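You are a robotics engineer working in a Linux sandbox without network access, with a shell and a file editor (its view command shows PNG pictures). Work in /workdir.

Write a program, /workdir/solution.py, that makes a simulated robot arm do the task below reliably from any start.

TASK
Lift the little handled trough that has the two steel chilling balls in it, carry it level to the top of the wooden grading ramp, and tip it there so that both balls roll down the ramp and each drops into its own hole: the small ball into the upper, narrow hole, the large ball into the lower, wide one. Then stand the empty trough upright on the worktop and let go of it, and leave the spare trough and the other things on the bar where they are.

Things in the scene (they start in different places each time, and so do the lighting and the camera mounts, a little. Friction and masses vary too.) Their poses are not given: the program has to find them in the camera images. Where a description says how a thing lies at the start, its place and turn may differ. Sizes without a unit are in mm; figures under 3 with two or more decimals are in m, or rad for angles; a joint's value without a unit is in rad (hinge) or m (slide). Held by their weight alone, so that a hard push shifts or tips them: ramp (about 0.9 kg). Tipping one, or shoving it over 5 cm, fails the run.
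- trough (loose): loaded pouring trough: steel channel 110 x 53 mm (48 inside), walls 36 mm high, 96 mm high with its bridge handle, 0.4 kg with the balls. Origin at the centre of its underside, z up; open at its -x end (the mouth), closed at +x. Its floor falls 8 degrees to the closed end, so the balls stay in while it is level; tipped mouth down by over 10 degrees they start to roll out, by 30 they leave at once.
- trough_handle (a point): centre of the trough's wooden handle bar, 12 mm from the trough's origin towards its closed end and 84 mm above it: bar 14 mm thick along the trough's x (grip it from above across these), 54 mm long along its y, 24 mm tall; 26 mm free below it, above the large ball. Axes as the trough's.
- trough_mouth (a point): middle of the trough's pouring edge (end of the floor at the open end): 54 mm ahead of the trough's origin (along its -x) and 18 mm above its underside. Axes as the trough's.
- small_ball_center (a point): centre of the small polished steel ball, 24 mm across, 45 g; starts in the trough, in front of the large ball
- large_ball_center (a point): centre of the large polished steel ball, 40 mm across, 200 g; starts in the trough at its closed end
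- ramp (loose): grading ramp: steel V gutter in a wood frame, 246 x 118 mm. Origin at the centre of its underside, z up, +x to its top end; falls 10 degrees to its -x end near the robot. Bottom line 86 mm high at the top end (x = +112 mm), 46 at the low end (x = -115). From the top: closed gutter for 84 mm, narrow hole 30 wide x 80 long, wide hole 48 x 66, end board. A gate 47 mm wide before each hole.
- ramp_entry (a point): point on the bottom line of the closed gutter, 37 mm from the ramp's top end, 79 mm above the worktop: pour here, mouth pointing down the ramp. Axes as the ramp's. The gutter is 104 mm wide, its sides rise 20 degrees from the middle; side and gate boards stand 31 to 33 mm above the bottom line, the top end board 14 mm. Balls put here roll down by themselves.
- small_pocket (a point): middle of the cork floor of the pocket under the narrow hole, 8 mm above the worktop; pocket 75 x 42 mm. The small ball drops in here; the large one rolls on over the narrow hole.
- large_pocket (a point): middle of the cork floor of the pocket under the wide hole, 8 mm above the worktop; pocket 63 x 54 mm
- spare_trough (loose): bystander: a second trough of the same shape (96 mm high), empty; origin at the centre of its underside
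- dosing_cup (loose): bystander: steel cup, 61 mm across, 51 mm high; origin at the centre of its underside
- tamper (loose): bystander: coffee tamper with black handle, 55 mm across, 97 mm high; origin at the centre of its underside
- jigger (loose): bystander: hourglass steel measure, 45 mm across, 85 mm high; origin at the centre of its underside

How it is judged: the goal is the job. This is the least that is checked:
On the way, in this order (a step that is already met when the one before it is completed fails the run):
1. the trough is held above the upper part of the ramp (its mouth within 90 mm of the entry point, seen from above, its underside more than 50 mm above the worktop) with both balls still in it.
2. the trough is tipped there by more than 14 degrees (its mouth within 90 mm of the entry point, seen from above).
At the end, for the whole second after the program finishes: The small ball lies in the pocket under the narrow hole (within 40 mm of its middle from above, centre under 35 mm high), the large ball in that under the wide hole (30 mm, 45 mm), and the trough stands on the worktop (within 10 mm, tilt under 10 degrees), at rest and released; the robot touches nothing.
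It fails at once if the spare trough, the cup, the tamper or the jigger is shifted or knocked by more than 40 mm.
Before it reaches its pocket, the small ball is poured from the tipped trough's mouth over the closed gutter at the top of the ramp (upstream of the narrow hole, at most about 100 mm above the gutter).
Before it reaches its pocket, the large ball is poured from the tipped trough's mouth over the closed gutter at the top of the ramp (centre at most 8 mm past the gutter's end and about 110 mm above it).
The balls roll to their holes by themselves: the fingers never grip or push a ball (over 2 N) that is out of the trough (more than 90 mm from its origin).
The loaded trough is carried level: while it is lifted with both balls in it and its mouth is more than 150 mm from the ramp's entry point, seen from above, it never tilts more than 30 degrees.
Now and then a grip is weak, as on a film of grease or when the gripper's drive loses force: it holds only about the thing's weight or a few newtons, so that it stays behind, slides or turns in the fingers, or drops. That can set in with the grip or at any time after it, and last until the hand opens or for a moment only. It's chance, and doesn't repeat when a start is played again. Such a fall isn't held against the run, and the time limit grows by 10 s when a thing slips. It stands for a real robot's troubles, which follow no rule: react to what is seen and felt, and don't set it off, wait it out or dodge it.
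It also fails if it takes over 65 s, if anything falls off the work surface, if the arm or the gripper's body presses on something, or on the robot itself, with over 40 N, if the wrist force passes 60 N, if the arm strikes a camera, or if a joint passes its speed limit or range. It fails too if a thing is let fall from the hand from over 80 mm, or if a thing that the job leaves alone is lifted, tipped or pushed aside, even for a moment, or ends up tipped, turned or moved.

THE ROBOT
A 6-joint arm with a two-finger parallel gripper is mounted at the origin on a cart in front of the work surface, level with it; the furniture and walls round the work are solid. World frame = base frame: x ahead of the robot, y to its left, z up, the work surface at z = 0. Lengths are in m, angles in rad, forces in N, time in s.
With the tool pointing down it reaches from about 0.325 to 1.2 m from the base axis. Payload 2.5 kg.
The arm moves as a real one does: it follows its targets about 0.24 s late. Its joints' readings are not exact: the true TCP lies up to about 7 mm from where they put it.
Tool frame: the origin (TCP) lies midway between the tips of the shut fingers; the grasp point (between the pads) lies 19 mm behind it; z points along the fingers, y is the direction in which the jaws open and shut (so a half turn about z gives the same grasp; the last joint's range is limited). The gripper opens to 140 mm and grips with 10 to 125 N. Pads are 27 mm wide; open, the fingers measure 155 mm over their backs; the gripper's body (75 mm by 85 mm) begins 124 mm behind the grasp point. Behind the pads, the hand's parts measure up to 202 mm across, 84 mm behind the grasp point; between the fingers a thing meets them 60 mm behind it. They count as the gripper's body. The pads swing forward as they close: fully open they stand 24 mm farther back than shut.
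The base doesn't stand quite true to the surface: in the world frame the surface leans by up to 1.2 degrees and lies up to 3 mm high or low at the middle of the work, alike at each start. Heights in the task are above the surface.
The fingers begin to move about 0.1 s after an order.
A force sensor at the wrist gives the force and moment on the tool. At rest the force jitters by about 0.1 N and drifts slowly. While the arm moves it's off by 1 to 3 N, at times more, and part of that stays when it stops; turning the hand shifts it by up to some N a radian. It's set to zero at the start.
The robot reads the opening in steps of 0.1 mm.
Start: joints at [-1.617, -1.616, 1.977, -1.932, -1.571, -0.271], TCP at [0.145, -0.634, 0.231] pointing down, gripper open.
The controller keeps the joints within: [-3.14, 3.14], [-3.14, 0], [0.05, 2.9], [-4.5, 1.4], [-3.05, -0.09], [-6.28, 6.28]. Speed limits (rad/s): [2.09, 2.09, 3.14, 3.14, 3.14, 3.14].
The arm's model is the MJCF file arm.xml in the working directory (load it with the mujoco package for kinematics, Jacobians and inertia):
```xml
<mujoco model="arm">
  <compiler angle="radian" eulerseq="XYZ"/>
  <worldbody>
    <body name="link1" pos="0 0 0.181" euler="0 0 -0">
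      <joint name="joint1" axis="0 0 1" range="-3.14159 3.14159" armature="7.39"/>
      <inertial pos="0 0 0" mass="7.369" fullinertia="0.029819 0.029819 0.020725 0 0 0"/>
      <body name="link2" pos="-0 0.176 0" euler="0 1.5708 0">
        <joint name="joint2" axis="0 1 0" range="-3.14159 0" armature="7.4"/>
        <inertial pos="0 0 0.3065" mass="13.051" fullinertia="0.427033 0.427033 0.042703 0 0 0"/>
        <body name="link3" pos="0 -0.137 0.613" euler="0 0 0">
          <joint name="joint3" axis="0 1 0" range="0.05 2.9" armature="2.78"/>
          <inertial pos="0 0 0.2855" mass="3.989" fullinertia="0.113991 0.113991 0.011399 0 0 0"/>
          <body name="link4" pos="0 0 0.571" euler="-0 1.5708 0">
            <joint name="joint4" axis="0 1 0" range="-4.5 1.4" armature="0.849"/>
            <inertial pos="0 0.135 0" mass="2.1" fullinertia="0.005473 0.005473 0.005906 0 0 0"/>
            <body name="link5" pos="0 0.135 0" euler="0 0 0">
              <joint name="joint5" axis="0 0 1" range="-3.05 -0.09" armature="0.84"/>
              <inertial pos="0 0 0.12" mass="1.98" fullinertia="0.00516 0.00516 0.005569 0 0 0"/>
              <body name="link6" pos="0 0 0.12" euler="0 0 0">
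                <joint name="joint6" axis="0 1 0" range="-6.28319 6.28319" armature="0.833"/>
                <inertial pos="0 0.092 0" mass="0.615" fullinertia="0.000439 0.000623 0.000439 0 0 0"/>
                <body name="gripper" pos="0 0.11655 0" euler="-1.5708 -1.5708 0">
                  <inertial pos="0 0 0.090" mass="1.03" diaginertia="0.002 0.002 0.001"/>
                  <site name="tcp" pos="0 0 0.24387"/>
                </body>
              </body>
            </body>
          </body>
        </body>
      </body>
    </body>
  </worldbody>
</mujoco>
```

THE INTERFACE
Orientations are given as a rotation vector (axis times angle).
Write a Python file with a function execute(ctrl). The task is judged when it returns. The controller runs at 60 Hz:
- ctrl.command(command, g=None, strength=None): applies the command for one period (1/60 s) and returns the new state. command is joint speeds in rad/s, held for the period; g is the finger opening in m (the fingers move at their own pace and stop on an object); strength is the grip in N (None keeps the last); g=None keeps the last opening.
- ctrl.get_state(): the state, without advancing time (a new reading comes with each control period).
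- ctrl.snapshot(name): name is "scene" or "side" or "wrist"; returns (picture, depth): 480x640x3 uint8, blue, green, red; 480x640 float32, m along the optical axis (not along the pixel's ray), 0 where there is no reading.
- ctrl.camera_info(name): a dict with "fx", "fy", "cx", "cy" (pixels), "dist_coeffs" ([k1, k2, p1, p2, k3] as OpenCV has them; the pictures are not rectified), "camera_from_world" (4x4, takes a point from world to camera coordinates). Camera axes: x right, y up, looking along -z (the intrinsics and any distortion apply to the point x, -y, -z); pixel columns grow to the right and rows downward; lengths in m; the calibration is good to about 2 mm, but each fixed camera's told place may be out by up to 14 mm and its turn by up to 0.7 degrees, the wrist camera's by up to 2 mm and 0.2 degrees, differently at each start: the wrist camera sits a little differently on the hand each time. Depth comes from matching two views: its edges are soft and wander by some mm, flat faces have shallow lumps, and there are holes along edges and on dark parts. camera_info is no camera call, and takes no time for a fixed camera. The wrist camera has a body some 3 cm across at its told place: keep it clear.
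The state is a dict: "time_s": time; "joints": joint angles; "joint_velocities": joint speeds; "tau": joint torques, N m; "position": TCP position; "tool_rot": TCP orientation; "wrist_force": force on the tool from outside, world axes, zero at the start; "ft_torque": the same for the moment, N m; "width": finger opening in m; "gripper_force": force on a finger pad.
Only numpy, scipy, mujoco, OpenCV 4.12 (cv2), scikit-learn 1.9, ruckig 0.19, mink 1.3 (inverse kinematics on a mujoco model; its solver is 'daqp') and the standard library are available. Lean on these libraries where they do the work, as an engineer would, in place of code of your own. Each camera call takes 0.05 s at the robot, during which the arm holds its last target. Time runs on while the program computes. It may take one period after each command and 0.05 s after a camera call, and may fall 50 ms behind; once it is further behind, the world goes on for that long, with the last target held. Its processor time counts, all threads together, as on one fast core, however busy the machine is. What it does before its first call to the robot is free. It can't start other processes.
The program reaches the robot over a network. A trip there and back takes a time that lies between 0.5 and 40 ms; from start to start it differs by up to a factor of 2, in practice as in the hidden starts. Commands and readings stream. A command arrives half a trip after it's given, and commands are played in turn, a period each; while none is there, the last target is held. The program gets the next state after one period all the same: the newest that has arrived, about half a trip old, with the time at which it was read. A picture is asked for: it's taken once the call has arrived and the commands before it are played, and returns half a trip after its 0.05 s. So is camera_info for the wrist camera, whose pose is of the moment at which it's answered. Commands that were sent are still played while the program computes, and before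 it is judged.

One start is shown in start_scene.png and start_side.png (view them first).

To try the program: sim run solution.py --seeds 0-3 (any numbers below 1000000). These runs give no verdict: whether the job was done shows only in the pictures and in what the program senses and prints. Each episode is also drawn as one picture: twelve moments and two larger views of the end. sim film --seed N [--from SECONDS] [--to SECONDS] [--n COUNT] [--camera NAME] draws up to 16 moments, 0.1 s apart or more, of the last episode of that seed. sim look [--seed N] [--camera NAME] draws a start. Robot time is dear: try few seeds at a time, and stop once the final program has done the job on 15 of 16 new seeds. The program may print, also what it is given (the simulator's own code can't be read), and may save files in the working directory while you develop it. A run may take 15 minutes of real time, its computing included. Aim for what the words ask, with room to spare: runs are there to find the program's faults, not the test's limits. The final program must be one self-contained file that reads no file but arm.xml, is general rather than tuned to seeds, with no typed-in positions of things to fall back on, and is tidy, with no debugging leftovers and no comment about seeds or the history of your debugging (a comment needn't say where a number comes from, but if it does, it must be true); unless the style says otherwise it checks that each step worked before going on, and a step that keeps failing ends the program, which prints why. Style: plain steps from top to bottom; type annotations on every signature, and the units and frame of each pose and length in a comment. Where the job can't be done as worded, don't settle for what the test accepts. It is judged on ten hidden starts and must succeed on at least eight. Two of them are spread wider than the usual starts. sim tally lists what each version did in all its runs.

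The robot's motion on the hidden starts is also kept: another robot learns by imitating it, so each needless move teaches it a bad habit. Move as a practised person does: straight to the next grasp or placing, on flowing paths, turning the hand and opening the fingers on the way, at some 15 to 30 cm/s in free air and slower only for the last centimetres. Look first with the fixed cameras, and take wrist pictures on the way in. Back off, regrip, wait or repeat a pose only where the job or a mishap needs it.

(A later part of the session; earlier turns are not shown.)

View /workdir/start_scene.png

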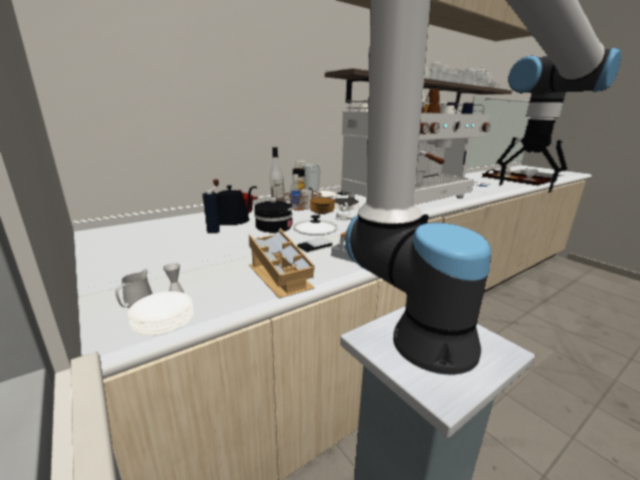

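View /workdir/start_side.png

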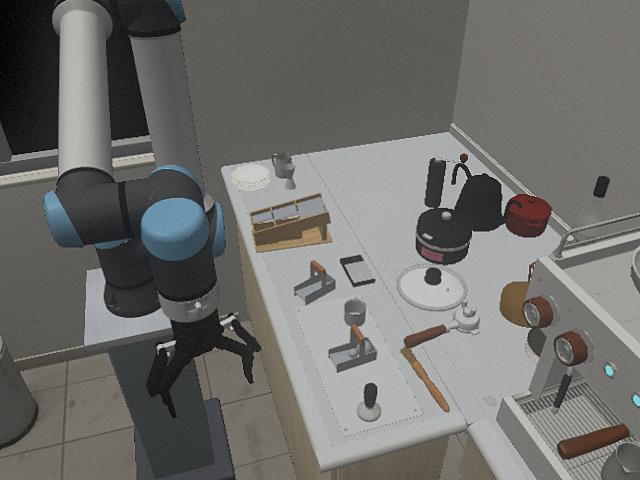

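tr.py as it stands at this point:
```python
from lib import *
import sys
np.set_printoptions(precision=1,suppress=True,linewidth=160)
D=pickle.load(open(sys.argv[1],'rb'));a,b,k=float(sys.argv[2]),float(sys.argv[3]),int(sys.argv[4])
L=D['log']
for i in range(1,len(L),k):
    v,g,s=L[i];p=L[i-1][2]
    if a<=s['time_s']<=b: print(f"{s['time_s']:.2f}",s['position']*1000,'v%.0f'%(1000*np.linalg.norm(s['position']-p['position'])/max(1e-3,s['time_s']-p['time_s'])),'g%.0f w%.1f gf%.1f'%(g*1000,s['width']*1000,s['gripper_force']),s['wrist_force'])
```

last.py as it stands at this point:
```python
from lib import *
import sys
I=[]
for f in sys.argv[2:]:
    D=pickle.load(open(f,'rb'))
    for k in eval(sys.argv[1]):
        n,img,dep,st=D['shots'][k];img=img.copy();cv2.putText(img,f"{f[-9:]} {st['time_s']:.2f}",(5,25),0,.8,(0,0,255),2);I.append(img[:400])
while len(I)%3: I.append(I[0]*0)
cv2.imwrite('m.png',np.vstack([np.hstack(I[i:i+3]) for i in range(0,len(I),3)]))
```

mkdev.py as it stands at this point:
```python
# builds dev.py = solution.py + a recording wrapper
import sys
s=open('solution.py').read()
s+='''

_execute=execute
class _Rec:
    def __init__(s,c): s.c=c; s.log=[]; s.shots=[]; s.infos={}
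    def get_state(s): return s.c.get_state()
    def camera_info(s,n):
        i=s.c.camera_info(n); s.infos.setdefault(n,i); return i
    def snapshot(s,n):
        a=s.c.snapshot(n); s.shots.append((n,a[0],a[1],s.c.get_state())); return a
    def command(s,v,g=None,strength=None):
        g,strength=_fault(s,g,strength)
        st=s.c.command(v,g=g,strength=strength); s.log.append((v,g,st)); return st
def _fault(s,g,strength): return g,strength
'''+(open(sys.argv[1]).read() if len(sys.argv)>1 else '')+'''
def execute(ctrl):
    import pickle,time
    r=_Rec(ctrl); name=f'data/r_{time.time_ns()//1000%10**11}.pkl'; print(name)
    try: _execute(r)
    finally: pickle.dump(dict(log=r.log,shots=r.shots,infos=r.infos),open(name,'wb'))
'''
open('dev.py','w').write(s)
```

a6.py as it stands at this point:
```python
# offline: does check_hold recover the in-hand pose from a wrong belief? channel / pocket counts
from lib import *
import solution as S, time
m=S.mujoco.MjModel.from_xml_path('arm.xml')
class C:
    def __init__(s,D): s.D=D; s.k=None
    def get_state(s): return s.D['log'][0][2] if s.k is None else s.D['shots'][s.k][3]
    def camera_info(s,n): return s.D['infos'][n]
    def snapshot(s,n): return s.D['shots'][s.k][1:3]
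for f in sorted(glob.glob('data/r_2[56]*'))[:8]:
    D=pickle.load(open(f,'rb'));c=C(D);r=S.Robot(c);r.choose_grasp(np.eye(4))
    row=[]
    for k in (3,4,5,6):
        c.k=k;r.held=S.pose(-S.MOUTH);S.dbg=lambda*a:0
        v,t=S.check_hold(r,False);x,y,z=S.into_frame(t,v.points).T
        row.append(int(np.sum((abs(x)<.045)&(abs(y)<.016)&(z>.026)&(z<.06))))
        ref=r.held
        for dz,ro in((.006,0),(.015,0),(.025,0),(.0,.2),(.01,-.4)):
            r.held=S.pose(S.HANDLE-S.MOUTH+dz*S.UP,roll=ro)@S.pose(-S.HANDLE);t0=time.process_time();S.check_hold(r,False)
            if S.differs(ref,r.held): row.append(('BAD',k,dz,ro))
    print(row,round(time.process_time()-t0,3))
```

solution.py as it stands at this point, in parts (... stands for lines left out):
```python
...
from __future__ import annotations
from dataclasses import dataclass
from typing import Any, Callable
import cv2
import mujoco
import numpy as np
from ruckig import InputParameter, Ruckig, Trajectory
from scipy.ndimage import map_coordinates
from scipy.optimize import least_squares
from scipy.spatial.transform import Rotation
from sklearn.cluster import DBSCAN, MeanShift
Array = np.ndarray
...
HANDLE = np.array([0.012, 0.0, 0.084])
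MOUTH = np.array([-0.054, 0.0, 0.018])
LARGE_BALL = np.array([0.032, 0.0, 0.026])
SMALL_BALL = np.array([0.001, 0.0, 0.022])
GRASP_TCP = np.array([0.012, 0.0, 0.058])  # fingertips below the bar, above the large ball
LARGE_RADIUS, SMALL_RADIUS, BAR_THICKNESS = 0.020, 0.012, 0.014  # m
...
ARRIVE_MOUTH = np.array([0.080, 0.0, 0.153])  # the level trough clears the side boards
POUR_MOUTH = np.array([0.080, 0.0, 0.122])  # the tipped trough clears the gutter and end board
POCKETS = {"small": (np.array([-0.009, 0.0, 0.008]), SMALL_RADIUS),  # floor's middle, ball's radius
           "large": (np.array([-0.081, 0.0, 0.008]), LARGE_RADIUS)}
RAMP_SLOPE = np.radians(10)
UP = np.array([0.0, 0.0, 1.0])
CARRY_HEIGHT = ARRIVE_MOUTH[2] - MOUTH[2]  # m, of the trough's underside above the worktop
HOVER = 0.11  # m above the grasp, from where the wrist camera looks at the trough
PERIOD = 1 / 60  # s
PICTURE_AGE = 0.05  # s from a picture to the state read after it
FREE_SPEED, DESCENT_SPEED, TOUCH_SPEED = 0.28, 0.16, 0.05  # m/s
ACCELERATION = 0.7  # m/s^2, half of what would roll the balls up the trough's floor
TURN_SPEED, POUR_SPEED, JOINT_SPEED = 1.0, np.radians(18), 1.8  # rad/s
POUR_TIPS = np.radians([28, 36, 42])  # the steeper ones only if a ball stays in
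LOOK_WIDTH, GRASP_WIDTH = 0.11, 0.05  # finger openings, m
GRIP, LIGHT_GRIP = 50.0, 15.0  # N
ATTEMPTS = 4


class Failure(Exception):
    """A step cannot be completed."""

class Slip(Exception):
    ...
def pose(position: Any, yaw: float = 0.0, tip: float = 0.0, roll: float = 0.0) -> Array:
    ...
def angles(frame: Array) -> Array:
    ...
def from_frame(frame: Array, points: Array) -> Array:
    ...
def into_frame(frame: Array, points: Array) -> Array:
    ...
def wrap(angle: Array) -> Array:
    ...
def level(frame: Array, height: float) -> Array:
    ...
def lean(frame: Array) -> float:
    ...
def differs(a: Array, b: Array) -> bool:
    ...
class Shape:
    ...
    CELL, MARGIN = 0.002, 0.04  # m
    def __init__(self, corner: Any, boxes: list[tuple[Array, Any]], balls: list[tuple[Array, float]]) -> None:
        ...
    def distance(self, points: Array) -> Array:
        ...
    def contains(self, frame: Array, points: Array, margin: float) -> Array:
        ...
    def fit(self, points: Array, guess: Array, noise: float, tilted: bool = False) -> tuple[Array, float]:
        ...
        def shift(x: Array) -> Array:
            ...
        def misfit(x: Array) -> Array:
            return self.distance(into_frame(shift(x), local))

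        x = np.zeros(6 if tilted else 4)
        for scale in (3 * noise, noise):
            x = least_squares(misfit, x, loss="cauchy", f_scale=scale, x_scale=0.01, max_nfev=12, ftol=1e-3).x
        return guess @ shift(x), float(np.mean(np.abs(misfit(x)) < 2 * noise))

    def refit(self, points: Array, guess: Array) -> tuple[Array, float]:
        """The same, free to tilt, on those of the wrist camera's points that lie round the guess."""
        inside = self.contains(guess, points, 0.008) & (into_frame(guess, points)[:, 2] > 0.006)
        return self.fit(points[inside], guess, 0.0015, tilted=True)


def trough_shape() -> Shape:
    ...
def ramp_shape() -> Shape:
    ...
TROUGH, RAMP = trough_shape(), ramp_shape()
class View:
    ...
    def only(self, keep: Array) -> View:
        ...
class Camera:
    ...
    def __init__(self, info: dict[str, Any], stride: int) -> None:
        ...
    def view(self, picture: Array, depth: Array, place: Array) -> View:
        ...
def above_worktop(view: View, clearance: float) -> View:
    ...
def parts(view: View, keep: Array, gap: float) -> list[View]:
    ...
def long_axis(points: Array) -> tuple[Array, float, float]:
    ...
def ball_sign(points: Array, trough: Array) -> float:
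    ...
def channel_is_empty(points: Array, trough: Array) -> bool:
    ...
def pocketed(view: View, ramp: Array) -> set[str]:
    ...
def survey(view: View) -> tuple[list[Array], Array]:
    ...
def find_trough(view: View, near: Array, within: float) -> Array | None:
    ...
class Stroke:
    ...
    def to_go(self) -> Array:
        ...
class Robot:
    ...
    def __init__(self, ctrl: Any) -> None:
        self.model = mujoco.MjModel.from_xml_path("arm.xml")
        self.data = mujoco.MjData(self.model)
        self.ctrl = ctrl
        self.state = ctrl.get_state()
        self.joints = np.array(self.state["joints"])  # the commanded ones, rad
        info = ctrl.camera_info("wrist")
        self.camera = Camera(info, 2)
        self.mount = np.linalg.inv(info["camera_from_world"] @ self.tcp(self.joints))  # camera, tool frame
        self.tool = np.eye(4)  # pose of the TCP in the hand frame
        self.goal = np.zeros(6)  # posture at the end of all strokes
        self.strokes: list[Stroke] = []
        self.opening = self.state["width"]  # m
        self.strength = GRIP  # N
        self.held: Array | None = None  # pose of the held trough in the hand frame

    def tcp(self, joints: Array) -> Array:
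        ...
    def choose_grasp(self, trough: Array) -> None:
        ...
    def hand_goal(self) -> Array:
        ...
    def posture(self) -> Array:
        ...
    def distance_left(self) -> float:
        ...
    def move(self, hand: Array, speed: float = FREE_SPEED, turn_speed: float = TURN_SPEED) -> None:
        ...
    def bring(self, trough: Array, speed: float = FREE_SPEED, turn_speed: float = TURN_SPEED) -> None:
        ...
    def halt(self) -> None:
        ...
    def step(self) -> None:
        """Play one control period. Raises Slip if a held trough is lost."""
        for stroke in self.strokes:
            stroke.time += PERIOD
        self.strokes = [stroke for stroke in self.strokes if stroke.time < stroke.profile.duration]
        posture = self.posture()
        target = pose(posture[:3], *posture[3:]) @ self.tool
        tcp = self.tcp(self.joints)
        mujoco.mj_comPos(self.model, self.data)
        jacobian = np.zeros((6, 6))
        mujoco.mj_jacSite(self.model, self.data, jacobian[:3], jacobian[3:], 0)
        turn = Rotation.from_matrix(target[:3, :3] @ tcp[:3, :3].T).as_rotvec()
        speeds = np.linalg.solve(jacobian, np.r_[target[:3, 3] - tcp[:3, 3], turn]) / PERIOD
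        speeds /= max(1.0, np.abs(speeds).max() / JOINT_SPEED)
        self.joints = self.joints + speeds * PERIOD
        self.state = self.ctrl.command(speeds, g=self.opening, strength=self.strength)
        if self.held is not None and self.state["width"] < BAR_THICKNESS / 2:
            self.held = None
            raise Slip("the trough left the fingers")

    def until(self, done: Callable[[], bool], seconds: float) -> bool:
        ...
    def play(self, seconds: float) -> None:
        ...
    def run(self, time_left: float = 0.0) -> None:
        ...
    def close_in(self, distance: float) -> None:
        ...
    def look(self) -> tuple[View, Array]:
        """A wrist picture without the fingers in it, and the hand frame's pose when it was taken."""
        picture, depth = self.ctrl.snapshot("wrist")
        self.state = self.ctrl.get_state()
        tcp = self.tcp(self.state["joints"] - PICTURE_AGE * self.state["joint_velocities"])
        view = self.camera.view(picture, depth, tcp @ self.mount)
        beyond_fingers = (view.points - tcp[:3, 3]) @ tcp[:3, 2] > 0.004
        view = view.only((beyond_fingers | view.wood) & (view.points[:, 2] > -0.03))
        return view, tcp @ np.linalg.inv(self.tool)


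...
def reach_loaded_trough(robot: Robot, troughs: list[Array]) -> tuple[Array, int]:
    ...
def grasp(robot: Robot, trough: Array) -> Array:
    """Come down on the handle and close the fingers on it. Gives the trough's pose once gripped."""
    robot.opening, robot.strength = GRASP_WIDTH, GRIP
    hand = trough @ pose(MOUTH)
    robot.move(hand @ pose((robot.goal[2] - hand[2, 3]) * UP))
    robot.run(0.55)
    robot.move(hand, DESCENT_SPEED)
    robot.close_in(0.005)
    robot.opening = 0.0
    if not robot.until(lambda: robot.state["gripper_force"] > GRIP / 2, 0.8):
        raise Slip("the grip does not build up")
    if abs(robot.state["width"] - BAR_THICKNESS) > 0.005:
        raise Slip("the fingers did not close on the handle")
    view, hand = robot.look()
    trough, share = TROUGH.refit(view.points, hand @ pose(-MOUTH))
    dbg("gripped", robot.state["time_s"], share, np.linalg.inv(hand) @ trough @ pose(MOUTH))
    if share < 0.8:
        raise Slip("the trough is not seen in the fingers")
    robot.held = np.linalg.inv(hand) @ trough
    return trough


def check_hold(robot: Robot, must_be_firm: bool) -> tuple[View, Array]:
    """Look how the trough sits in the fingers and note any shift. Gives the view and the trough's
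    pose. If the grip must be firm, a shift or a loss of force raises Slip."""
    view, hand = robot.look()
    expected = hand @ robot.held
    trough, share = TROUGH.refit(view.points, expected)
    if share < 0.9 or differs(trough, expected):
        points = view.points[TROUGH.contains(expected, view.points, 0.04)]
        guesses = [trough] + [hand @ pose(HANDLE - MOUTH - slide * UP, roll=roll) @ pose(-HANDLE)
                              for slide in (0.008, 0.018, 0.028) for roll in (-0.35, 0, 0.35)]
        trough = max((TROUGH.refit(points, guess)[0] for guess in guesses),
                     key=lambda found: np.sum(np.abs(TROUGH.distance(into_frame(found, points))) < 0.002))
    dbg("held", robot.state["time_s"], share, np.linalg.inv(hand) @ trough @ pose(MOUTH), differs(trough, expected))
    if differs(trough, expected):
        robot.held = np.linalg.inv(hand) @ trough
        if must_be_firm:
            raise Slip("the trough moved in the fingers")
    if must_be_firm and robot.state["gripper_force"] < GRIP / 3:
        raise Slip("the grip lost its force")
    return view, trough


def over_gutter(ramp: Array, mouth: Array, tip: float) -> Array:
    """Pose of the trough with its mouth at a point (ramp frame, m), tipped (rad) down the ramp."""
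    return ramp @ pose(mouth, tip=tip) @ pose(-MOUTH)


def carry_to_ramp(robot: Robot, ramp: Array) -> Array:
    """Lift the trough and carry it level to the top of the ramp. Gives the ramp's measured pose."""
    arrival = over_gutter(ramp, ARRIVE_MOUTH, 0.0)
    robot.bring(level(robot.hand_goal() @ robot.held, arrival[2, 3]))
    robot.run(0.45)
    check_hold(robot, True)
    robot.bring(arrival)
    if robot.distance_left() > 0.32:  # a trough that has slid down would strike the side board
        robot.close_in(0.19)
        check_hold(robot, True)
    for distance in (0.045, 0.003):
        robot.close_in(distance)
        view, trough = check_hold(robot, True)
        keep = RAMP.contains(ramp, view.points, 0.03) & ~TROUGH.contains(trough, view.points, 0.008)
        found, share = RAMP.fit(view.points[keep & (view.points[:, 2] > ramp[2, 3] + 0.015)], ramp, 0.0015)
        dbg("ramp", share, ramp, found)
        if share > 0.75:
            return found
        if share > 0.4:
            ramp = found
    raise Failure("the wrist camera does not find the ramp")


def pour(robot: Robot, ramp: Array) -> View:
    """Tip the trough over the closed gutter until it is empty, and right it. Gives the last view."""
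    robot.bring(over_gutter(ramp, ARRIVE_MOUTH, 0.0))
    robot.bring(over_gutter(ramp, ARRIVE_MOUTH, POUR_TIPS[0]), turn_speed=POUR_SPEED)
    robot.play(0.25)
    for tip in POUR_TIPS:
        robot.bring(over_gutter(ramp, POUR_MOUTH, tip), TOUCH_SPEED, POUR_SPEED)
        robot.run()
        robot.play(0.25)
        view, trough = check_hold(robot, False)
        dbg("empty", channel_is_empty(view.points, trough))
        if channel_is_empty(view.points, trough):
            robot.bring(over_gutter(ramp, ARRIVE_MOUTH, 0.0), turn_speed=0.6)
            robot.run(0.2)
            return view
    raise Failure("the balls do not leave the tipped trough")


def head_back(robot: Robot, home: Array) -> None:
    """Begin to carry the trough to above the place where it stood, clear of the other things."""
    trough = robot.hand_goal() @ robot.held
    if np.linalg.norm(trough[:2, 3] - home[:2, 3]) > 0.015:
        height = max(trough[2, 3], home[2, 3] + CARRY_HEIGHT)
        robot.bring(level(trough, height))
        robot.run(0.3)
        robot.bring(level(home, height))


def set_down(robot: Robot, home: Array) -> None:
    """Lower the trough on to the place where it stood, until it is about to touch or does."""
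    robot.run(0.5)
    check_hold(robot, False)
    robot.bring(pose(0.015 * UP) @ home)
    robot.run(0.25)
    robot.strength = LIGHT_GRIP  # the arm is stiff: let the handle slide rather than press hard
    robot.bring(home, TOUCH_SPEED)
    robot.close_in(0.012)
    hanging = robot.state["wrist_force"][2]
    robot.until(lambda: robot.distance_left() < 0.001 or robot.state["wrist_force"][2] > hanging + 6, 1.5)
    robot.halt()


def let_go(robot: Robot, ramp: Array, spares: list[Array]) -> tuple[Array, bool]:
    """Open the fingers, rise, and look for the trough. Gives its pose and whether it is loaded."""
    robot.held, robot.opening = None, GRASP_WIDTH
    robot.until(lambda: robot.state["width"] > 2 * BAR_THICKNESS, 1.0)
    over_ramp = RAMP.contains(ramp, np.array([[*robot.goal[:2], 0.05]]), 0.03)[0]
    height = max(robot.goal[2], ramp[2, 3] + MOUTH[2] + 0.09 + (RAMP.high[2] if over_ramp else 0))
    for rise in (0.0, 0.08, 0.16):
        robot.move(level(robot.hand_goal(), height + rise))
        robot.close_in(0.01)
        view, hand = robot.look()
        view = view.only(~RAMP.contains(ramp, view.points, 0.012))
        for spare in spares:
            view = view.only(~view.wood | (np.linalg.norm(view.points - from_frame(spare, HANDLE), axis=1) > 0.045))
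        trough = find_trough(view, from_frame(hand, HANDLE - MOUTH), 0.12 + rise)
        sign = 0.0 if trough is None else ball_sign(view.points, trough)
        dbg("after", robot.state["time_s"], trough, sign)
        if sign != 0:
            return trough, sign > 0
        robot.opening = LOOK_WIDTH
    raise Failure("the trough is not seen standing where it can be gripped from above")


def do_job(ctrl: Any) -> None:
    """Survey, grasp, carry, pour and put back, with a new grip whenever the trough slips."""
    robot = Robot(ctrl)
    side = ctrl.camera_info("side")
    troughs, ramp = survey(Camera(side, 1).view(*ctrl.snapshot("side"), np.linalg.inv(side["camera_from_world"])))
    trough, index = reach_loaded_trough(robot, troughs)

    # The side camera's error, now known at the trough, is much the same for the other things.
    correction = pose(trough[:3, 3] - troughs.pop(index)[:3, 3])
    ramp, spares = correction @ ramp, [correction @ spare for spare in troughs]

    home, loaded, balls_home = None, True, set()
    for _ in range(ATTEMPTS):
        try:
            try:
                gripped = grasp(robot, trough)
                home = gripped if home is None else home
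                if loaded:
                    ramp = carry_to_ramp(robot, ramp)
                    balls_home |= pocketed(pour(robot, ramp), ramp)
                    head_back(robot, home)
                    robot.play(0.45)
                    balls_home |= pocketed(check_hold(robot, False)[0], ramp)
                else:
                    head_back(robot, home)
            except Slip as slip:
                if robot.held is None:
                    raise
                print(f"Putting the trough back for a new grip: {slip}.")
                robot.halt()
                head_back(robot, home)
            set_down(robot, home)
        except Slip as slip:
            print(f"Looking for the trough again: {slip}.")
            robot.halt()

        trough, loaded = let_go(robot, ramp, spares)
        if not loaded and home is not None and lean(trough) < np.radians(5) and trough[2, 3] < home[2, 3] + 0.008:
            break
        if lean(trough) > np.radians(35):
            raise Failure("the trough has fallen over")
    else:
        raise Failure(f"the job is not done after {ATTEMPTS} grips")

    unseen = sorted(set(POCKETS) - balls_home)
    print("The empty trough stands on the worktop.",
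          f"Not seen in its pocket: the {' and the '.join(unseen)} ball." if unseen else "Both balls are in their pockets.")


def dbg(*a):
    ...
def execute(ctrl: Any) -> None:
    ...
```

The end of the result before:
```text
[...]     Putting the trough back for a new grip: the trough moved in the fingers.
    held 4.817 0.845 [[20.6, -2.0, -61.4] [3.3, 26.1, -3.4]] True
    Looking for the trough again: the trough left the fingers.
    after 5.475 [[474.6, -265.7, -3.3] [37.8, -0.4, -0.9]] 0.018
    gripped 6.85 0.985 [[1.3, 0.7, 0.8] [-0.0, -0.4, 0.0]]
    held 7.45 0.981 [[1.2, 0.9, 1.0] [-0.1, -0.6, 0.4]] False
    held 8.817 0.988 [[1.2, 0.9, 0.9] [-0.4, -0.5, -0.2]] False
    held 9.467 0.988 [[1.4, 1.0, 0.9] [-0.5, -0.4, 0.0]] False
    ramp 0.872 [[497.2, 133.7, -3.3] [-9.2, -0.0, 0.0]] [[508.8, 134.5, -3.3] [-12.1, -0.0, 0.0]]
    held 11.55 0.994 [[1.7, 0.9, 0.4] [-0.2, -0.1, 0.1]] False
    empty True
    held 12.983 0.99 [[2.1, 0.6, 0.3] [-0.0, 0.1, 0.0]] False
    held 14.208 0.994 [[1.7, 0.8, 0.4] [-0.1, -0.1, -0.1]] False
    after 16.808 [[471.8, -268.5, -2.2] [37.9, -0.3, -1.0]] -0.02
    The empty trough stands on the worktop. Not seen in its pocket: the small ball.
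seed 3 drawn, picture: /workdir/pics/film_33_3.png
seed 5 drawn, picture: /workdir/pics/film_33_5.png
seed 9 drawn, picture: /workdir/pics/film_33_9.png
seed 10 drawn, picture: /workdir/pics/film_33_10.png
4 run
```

```bash
cd /workdir; python tr.py data/r_26296513503.pkl 3.9 7 4; python last.py="" 2>/dev/null; python last.py '(-4,-3,-1)' data/r_26296589364.pkl data/r_26296513503.pkl; cp m.png m1.png; python last.py 3,4,5 data/r_26296513503.pkl; python -c "
import cv2,numpy as np;cv2.imwrite('m.png',np.vstack([cv2.imread('m1.png'),cv2.imread('m.png')]))"
```

View /workdir/m.png

```text
3.92 [ 483.2 -258.7   55.5] v10 g0 w31.9 gf0.0 [-0.2 -0.5  0.1]
3.99 [ 483.1 -258.8   55.2] v8 g0 w15.2 gf1.1 [-3.  -3.2  1.5]
4.11 [ 483.  -258.5   54.6] v2 g0 w12.6 gf50.7 [-0.6 -0.6 -2.2]
4.17 [ 483.  -258.6   54.5] v1 g0 w12.6 gf50.8 [-1.2 -0.3 -0.9]
4.24 [ 483.1 -258.6   54.6] v3 g0 w12.6 gf49.9 [-0.1 -0.4 -3.9]
4.31 [ 483.  -258.6   55.3] v17 g0 w13.7 gf11.7 [-0.9 -0.5 -1.5]
4.38 [ 483.  -258.6   57.3] v40 g0 w13.7 gf10.1 [-0.4 -0.6 -2.3]
4.44 [ 483.  -258.6   61.3] v73 g0 w13.7 gf9.0 [-0.6 -1.6 -2.4]
4.51 [ 483.  -258.7   67.8] v113 g0 w13.7 gf7.6 [-1.4 -1.3 -1.8]
4.58 [ 483.1 -258.9   77. ] v154 g0 w13.7 gf6.1 [-1.6 -2.5 -2. ]
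4.96 [ 483.5 -259.8  130.1] v38 g50 w0.0 gf0.0 [ 0.4 -0.4  0. ]
5.03 [ 483.3 -259.7  131.9] v22 g50 w0.0 gf0.0 [-0.7 -1.1  0.3]
5.09 [ 483.3 -259.6  132.9] v12 g50 w9.9 gf0.0 [ 0.1 -0.7 -0.3]
5.16 [ 483.2 -259.6  133.4] v7 g50 w26.6 gf0.0 [-0.6 -0.5  0.1]
5.22 [ 483.2 -259.5  133.8] v3 g50 w43.2 gf0.0 [-0.3 -0.7 -0. ]
5.29 [ 483.2 -259.5  133.9] v3 g50 w49.9 gf0.0 [-0.1 -0.6 -0.2]
5.36 [ 483.1 -259.5  134.1] v4 g50 w50.0 gf0.0 [ 0.  -0.6 -0.5]
5.42 [ 483.1 -259.4  134.7] v14 g50 w50.0 gf0.0 [-0.1 -0.8 -1.2]
5.54 [ 483.1 -259.3  137.7] v30 g50 w50.0 gf0.0 [-0.1 -0.4 -0.3]
5.61 [ 483.2 -259.2  139.6] v28 g50 w50.0 gf0.0 [-0.2 -0.1  0.4]
5.67 [ 483.3 -259.1  141.1] v20 g50 w50.0 gf0.0 [-0.3 -0.8  0.2]
5.74 [ 483.4 -258.6  141.5] v9 g50 w50.0 gf0.0 [-0.1 -0.6  0.3]
5.81 [ 483.6 -257.9  139.8] v40 g50 w50.0 gf0.0 [-0.1 -0.6  0.3]
5.88 [ 483.7 -257.3  135.7] v75 g50 w50.0 gf0.0 [-0.   0.6  0.5]
5.94 [ 483.8 -256.9  129.2] v105 g50 w50.0 gf0.0 [0.1 0.2 1.4]
6.01 [ 483.9 -256.8  121.1] v130 g50 w50.0 gf0.0 [-1.1  0.9  1.2]
6.08 [ 483.9 -256.8  111.9] v143 g50 w50.0 gf0.0 [-1.   0.2  0.9]
6.14 [ 484.  -256.9  102. ] v150 g50 w50.0 gf0.0 [-0.6 -1.3 -1.2]
6.21 [ 484.  -257.1   91.9] v153 g50 w50.0 gf0.0 [-1.1 -1.3 -1.1]
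6.28 [ 484.  -257.2   82. ] v145 g50 w50.0 gf0.0 [ 0.4 -1.8 -0.3]
6.34 [ 483.9 -257.2   73.2] v122 g50 w50.0 gf0.0 [ 0.6 -0.1 -1.7]
6.41 [ 483.9 -257.3   66.3] v93 g50 w50.0 gf0.0 [-0.1 -0.7 -1.1]
6.47 [ 483.8 -257.2   61.5] v58 g50 w50.0 gf0.0 [ 0.  -1.1 -0.5]
6.54 [ 483.8 -257.2   58.6] v37 g0 w50.0 gf0.0 [ 0.1 -0.2 -0.5]
6.61 [ 483.8 -257.2   56.9] v20 g0 w50.0 gf0.0 [-0.4 -0.5 -0. ]
6.67 [ 483.8 -257.3   55.9] v12 g0 w40.1 gf0.0 [ 0.2 -0.8 -0.4]
6.74 [ 483.8 -257.3   55.3] v6 g0 w23.4 gf0.0 [-0.  -0.5 -0.1]
6.87 [ 483.9 -257.5   55. ] v2 g0 w12.6 gf51.9 [-3.1 -1.   4.3]
6.93 [ 483.9 -257.5   55. ] v0 g0 w12.6 gf52.0 [-3.7 -0.8  5.9]
7.00 [ 483.9 -257.6   55. ] v1 g0 w12.6 gf52.0 [-3.5 -0.5  5.4]
```

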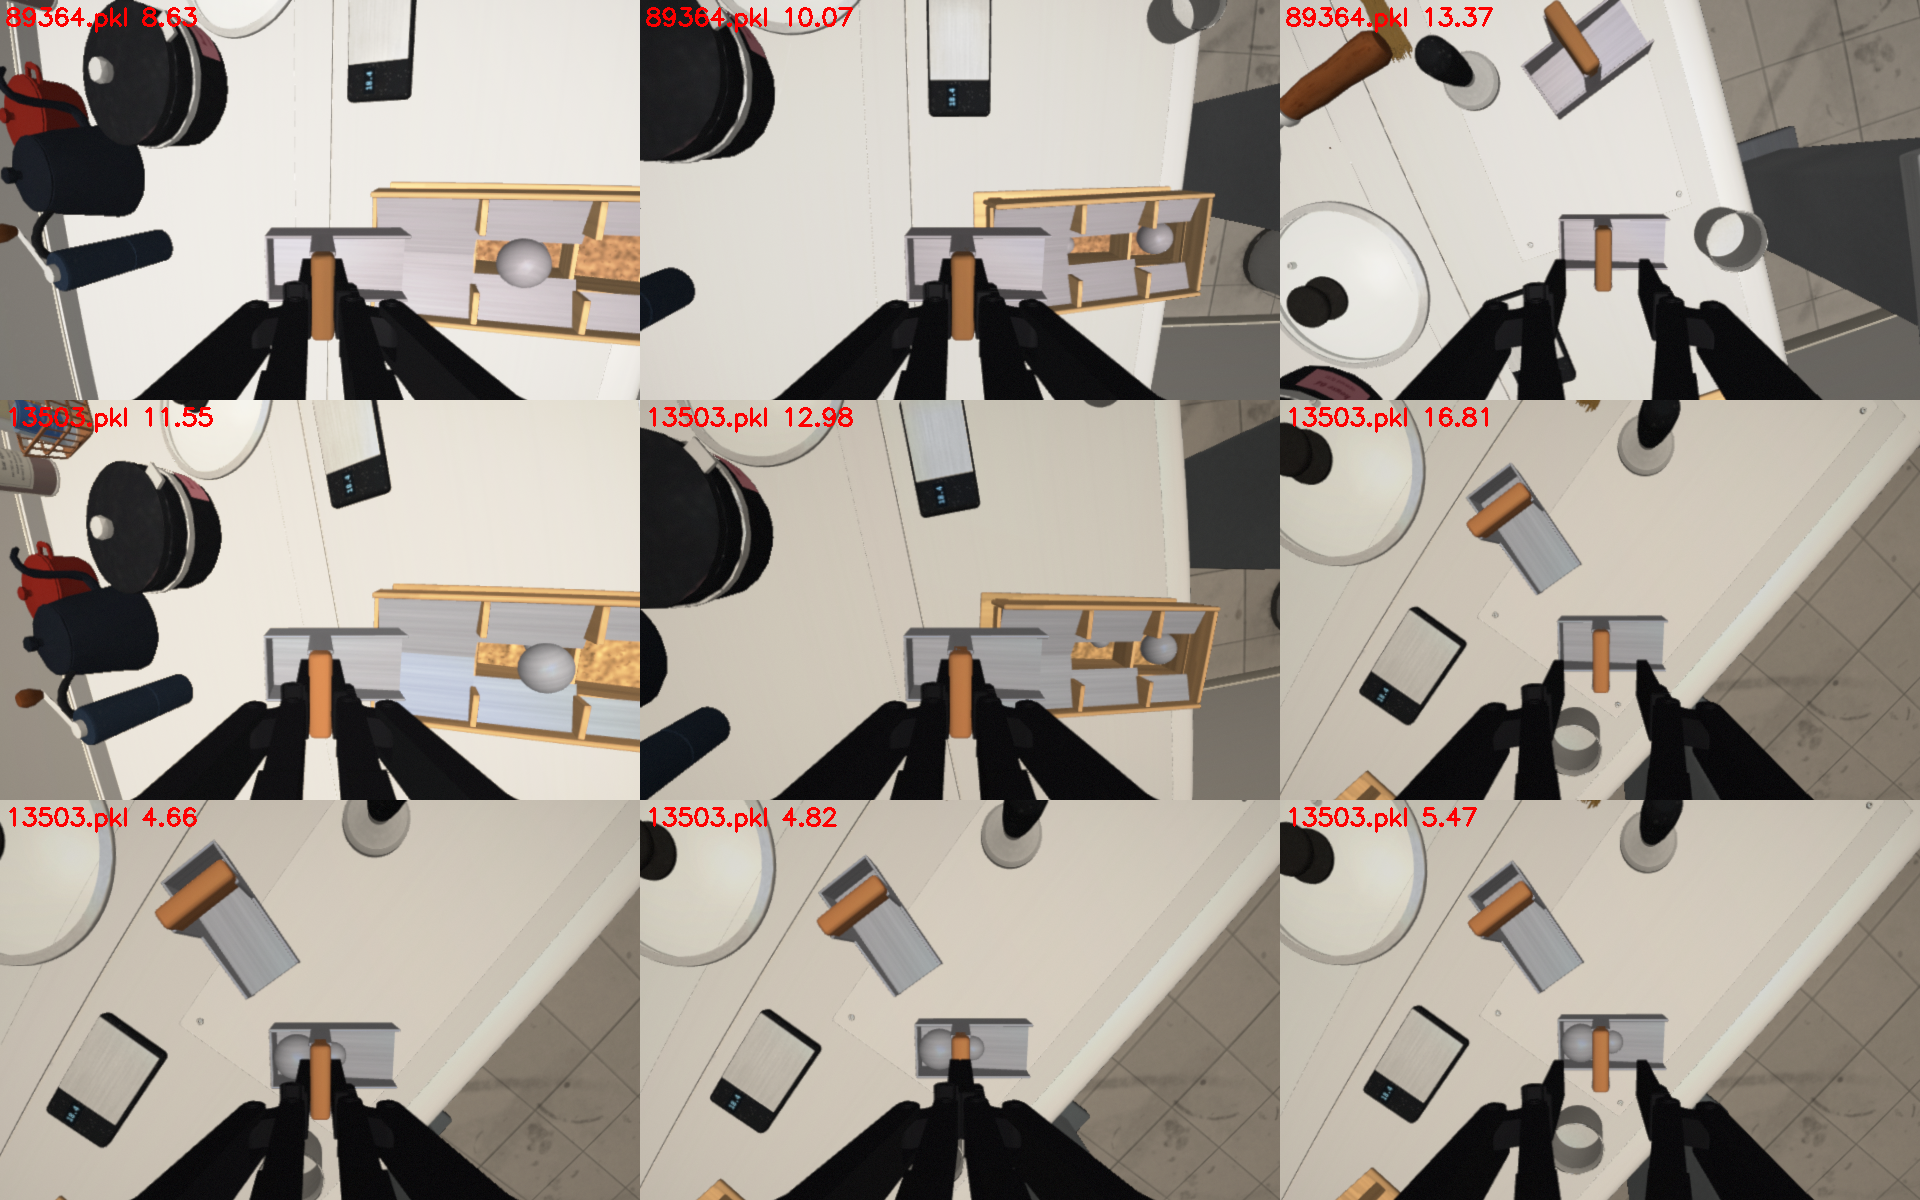

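```bash
cd /workdir; python - <<'E'
s=open('solution.py').read()
def rep(a,b,n=1):
    global s
    assert s.count(a)>=1,a
    s=s.replace(a,b)
rep('''in the hand frame

    def tcp''','''in the hand frame
        self.must_be_firm = False  # whether a grip that gives way is a reason to grip anew

    def tcp''')
rep('''        if self.held is not None and self.state["width"] < BAR_THICKNESS / 2:
            self.held = None
            raise Slip("the trough left the fingers")
''','''        self.feel()

    def feel(self) -> None:
        """Raise Slip if a held trough is lost, or if a grip that must be firm has lost its force."""
        if self.held is None:
            return
        if self.state["width"] < BAR_THICKNESS / 2:
            self.held = None
            raise Slip("the trough left the fingers")
        if self.state["gripper_force"] < GRIP / 2 and self.strength == GRIP:
            self.strength = FULL_GRIP
            if self.must_be_firm:
                raise Slip("the grip lost its force")
''')
rep('''"""Play one control period. Raises Slip if a held trough is lost."""''','''"""Play one control period."""''')
rep('''        self.state = self.ctrl.get_state()
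        tcp =''','''        self.state = self.ctrl.get_state()
        self.feel()
        tcp =''')
rep("GRIP, LIGHT_GRIP = 50.0, 15.0","LIGHT_GRIP, GRIP, FULL_GRIP = 15.0, 50.0, 125.0")
rep('''> GRIP / 2, 0.8)''','''> 0.7 * GRIP, 0.8)''')
rep('''    def refit(''','''    def support(self, frame: Array, points: Array) -> int:
        """How many of the points lie on the surface of the shape standing at a pose."""
        local = into_frame(frame, points[self.contains(frame, points, 0.002)])
        return int(np.sum(np.abs(self.distance(local)) < 0.002))

    def refit(''')
a=s.index('def check_hold(');b=s.index('def over_gutter(')
s=s[:a]+'''def between_pads(held: Array) -> bool:
    """Whether the fingers can hold the trough at a pose (hand frame): it can only slide and roll."""
    across, _, up = from_frame(held, HANDLE) - (HANDLE - MOUTH)
    return bool(abs(across) < 0.005 and up > -0.042 and np.abs(angles(held)[:2]).max() < np.radians(10))


def check_hold(robot: Robot) -> tuple[View, Array]:
    """Look how the trough sits in the fingers and note any shift. Gives the view and its pose."""
    view, hand = robot.look()
    expected = hand @ robot.held
    points = view.points[TROUGH.contains(expected, view.points, 0.04)]
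    trough, _ = TROUGH.refit(points, expected)
    dbg("held", robot.state["time_s"], TROUGH.support(trough, points), np.linalg.inv(hand) @ trough @ pose(MOUTH))
    if differs(trough, expected) or TROUGH.support(trough, points) < 900:
        guesses = [hand @ pose(HANDLE - MOUTH - slide * UP, roll=roll) @ pose(-HANDLE)
                   for slide in (0.008, 0.018, 0.028) for roll in (-0.35, 0, 0.35)]
        fits = [trough] + [TROUGH.refit(points, guess)[0] for guess in guesses]
        fits = [found for found in fits if between_pads(np.linalg.inv(hand) @ found)]
        trough = max([expected] + fits, key=lambda found: TROUGH.support(found, points))
        dbg("search", TROUGH.support(trough, points), np.linalg.inv(hand) @ trough @ pose(MOUTH))
    if differs(trough, expected):
        robot.held = np.linalg.inv(hand) @ trough
        if robot.must_be_firm:
            raise Slip("the trough moved in the fingers")
    return view, trough


'''+s[b:]
s=s.replace("check_hold(robot, True)","check_hold(robot)").replace("check_hold(robot, False)","check_hold(robot)")
rep('''    arrival = over_gutter(ramp, ARRIVE_MOUTH, 0.0)
''','''    robot.must_be_firm = True
    arrival = over_gutter(ramp, ARRIVE_MOUTH, 0.0)
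''')
rep('''def pour(robot: Robot, ramp: Array) -> View:
    """Tip the trough over the closed gutter until it is empty, and right it. Gives the last view."""
''','''def pour(robot: Robot, ramp: Array) -> None:
    """Tip the trough over the closed gutter until it is empty, and right it."""
    robot.must_be_firm = False
''')
rep('''            robot.run(0.2)
            return view
''','''            robot.run(0.2)
            return
''')
rep('''                    balls_home |= pocketed(pour(robot, ramp), ramp)
                    head_back(robot, home)
                    robot.play(0.45)
''','''                    pour(robot, ramp)
                    balls_home |= pocketed(check_hold(robot)[0], ramp)
                    head_back(robot, home)
                    robot.play(0.5)
''')
rep('''    trough = robot.hand_goal() @ robot.held
    if np''','''    robot.must_be_firm = False
    trough = robot.hand_goal() @ robot.held
    if np''')
rep('''    robot.bring(pose(0.015 * UP) @ home)
    robot.run(0.25)
''','''    if (robot.hand_goal() @ robot.held)[2, 3] > home[2, 3] + 0.015:
        robot.bring(pose(0.015 * UP) @ home)
        robot.run(0.25)
''')
rep('''    robot.held, robot.opening = None, GRASP_WIDTH
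''','''    robot.held, robot.must_be_firm, robot.opening = None, False, GRASP_WIDTH
''')
open('solution.py','w').write(s)
E
sed -i 's/check_hold(r,False)/check_hold(r)/g' a6.py; OMP_NUM_THREADS=1 python a6.py | head -4
mk(){ cat > f.txt <<E
_F=dict(t=None,done=False)
def _fault(s,g,strength):
    if not s.log or _F['done']: return g,strength
    st=s.log[-1][2]
    if _F['t'] is None and st['gripper_force']>30: _F['t']=st['time_s']
    if _F['t'] is None or st['time_s']<_F['t']+$2: return g,strength
    _F['n']=_F.get('n',0)+1
    if _F['n']==1: print('INJECT',st['time_s'],st['position'])
    if _F['n']>$3: _F['done']=True
    return $4,strength
E
python mkdev.py f.txt; cp dev.py dev_$1.py; }
mk A 1.7 12 0.016; mk B 1.5 2 0.016; mk C 7.2 12 0.016
sim run dev_A.py --seeds 1; sim run dev_B.py --seeds 2;  sim run dev_C.py --seeds 4
```

```text
[179, 186, 0, 0] 0.154
[163, 175, 0, 1] 0.167
[222, 209, 0, 0] 0.169
[201, 198, 0, 0] 0.196
seed 1: ran (26.11 s, 0.64 s of it while the program computed)
  peaks (forces smoothed over 0.04 s; joint_speed as a share of its limit): {'wrist_N': 15.78, 'joint_speed': 0.26}
  printed:
    data/r_26438601104.pkl
    reach 0.05 0.018 [[496.2, -222.8, 4.8] [-19.9, -0.0, 0.0]] [[496.4, -218.9, -2.8] [-16.8, 0.4, -0.9]]
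    gripped 4.325 0.987 [[0.9, -1.0, 1.6] [0.2, -0.3, -0.9]]
    held 4.925 1780 [[0.6, -1.0, 1.7] [0.3, -0.4, -0.8]]
    INJECT 5.9917 [ 0.56189339 -0.06161383  0.18460354]
    Putting the trough back for a new grip: the grip lost its force.
    Looking for the trough again: the trough left the fingers.
    after 6.642 [[616.5, 19.2, 5.4] [4.3, 9.7, -0.2]] 0.02
    gripped 8.408 0.899 [[-7.9, 1.6, 2.6] [-0.8, -8.7, -1.9]]
    held 9.017 1440 [[1.2, 2.3, -8.9] [-1.9, 2.6, -3.2]]
    search 1440 [[1.2, 2.3, -8.9] [-1.9, 2.6, -3.2]]
    Putting the trough back for a new grip: the trough moved in the fingers.
    held 10.608 1615 [[-0.1, 3.3, -8.5] [-1.7, -0.7, -1.1]]
    search 1615 [[-0.1, 3.3, -8.5] [-1.7, -0.7, -1.1]]
    after 13.25 [[496.8, -220.4, -1.7] [-16.9, 0.3, -1.3]] 0.017
    gripped 14.583 0.992 [[0.9, -0.2, -0.0] [0.0, 0.0, -0.7]]
    held 15.183 1723 [[1.3, 1.6, -0.0] [-1.2, -0.2, -0.3]]
    held 16.717 1707 [[1.2, -0.4, 0.0] [-0.0, -0.1, -0.2]]
    held 17.292 1689 [[1.2, -0.5, 0.3] [0.1, -0.4, -0.5]]
    ramp 0.87 [[512.4, 211.3, -6.7] [9.8, -0.0, 0.0]] [[512.6, 213.1, -1.8] [9.8, -0.0, 0.0]]
    held 19.375 1706 [[0.1, -1.1, 0.2] [2.0, -0.4, 0.3]]
    empty True
    held 20.358 1721 [[1.6, -0.7, -0.4] [1.5, 0.2, 0.4]]
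    held 20.908 1673 [[-0.2, -1.1, 0.1] [1.9, -0.4, 0.1]]
    held 22.108 1671 [[1.6, -0.5, -0.4] [0.3, 0.2, -0.3]]
    after 24.717 [[498.1, -218.9, -1.0] [-16.0, 0.8, -0.8]] -0.021
    The empty trough stands on the worktop. Not seen in its pocket: the small ball.
seed 1 drawn, picture: /workdir/pics/film_34_1.png
1 run
seed 2: ran (22.37 s, 0.47 s of it while the program computed)
  peaks (forces smoothed over 0.04 s; joint_speed as a share of its limit): {'wrist_N': 16.49, 'joint_speed': 0.28}
  printed:
    data/r_26487805995.pkl
    reach 0.05 0.017 [[462.1, -265.5, 3.8] [-18.0, -0.0, 0.0]] [[452.1, -279.2, -3.5] [-20.2, 0.3, -0.9]]
    gripped 4.125 0.986 [[-0.3, -0.9, 0.9] [0.6, -0.2, -0.8]]
    held 4.725 1823 [[-0.5, -0.9, 1.0] [0.6, -0.3, -0.7]]
    INJECT 5.575 [ 0.49511719 -0.18371061  0.18386189]
    Putting the trough back for a new grip: the grip lost its force.
    held 6.492 646 [[-3.5, -1.0, 8.0] [0.6, 0.1, -0.6]]
    search 1449 [[0.1, -2.5, -15.7] [3.4, -0.4, 0.4]]
    after 9.042 [[449.4, -282.6, -2.3] [-24.9, 0.4, -1.9]] 0.017
    gripped 10.375 0.993 [[0.0, -0.2, -1.1] [0.4, -0.1, 0.3]]
    held 10.983 1737 [[0.0, -0.3, -0.9] [0.5, -0.2, 0.6]]
    held 12.75 1660 [[-0.2, -0.2, -0.8] [-0.2, -0.1, -0.1]]
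    held 13.317 1665 [[-0.2, -0.5, -0.7] [-0.1, -0.4, 0.1]]
    ramp 0.847 [[476.3, 232.8, -7.6] [2.8, -0.0, 0.0]] [[485.0, 237.9, -2.9] [0.5, -0.0, 0.0]]
    held 15.4 1704 [[0.2, 0.7, -1.3] [0.0, 0.1, 0.5]]
    empty True
    held 16.383 1710 [[0.4, 0.4, -1.2] [-0.0, 0.0, 0.4]]
    held 16.933 1691 [[0.1, 0.2, -1.3] [1.5, -0.0, 1.2]]
    held 18.392 1677 [[0.4, -0.2, -1.4] [1.6, 0.2, 1.1]]
    after 20.992 [[449.8, -277.6, -2.4] [-19.7, 0.1, -0.5]] -0.02
    The empty trough stands on the worktop. Not seen in its pocket: the small ball.
seed 2 drawn, picture: /workdir/pics/film_35_2.png
1 run
seed 4: ran (13.38 s, 0.3 s of it while the program computed)
  peaks (forces smoothed over 0.04 s; joint_speed as a share of its limit): {'wrist_N': 22.76, 'joint_speed': 0.27}
  printed:
    data/r_26532600304.pkl
    reach 0.05 0.018 [[447.7, -217.8, 2.2] [-23.8, -0.0, 0.0]] [[452.7, -222.5, -4.6] [-19.8, -0.4, -0.3]]
    gripped 4.192 0.985 [[0.3, -0.7, 0.4] [0.2, 0.0, -0.8]]
    held 4.792 1693 [[0.1, -0.7, 0.5] [0.1, -0.1, -0.7]]
    held 6.375 1661 [[-0.3, -0.1, 0.5] [-1.9, 0.1, -1.7]]
    held 6.958 1700 [[0.3, -0.4, 0.5] [-1.7, -0.1, -1.8]]
    ramp 0.86 [[521.6, 241.3, -6.5] [-11.2, -0.0, 0.0]] [[531.4, 241.0, -3.5] [-11.4, -0.0, 0.0]]
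    held 9.05 1726 [[0.3, -0.7, 0.6] [0.1, -0.2, -0.8]]
    empty True
    held 10.033 1712 [[0.3, -0.9, 0.4] [0.4, -0.0, -0.6]]
    held 10.583 1677 [[0.1, -1.1, 0.5] [0.4, -0.3, -0.9]]
    INJECT 11.35 [0.57996544 0.01260495 0.18922687]
    Looking for the trough again: the trough left the fingers.
    after 12.033 [[522.4, -70.8, -3.9] [6.4, 0.2, -1.4]] -0.02
    The empty trough stands on the worktop. Not seen in its pocket: the small ball.
seed 4 drawn, picture: /workdir/pics/film_36_4.png
1 run
```

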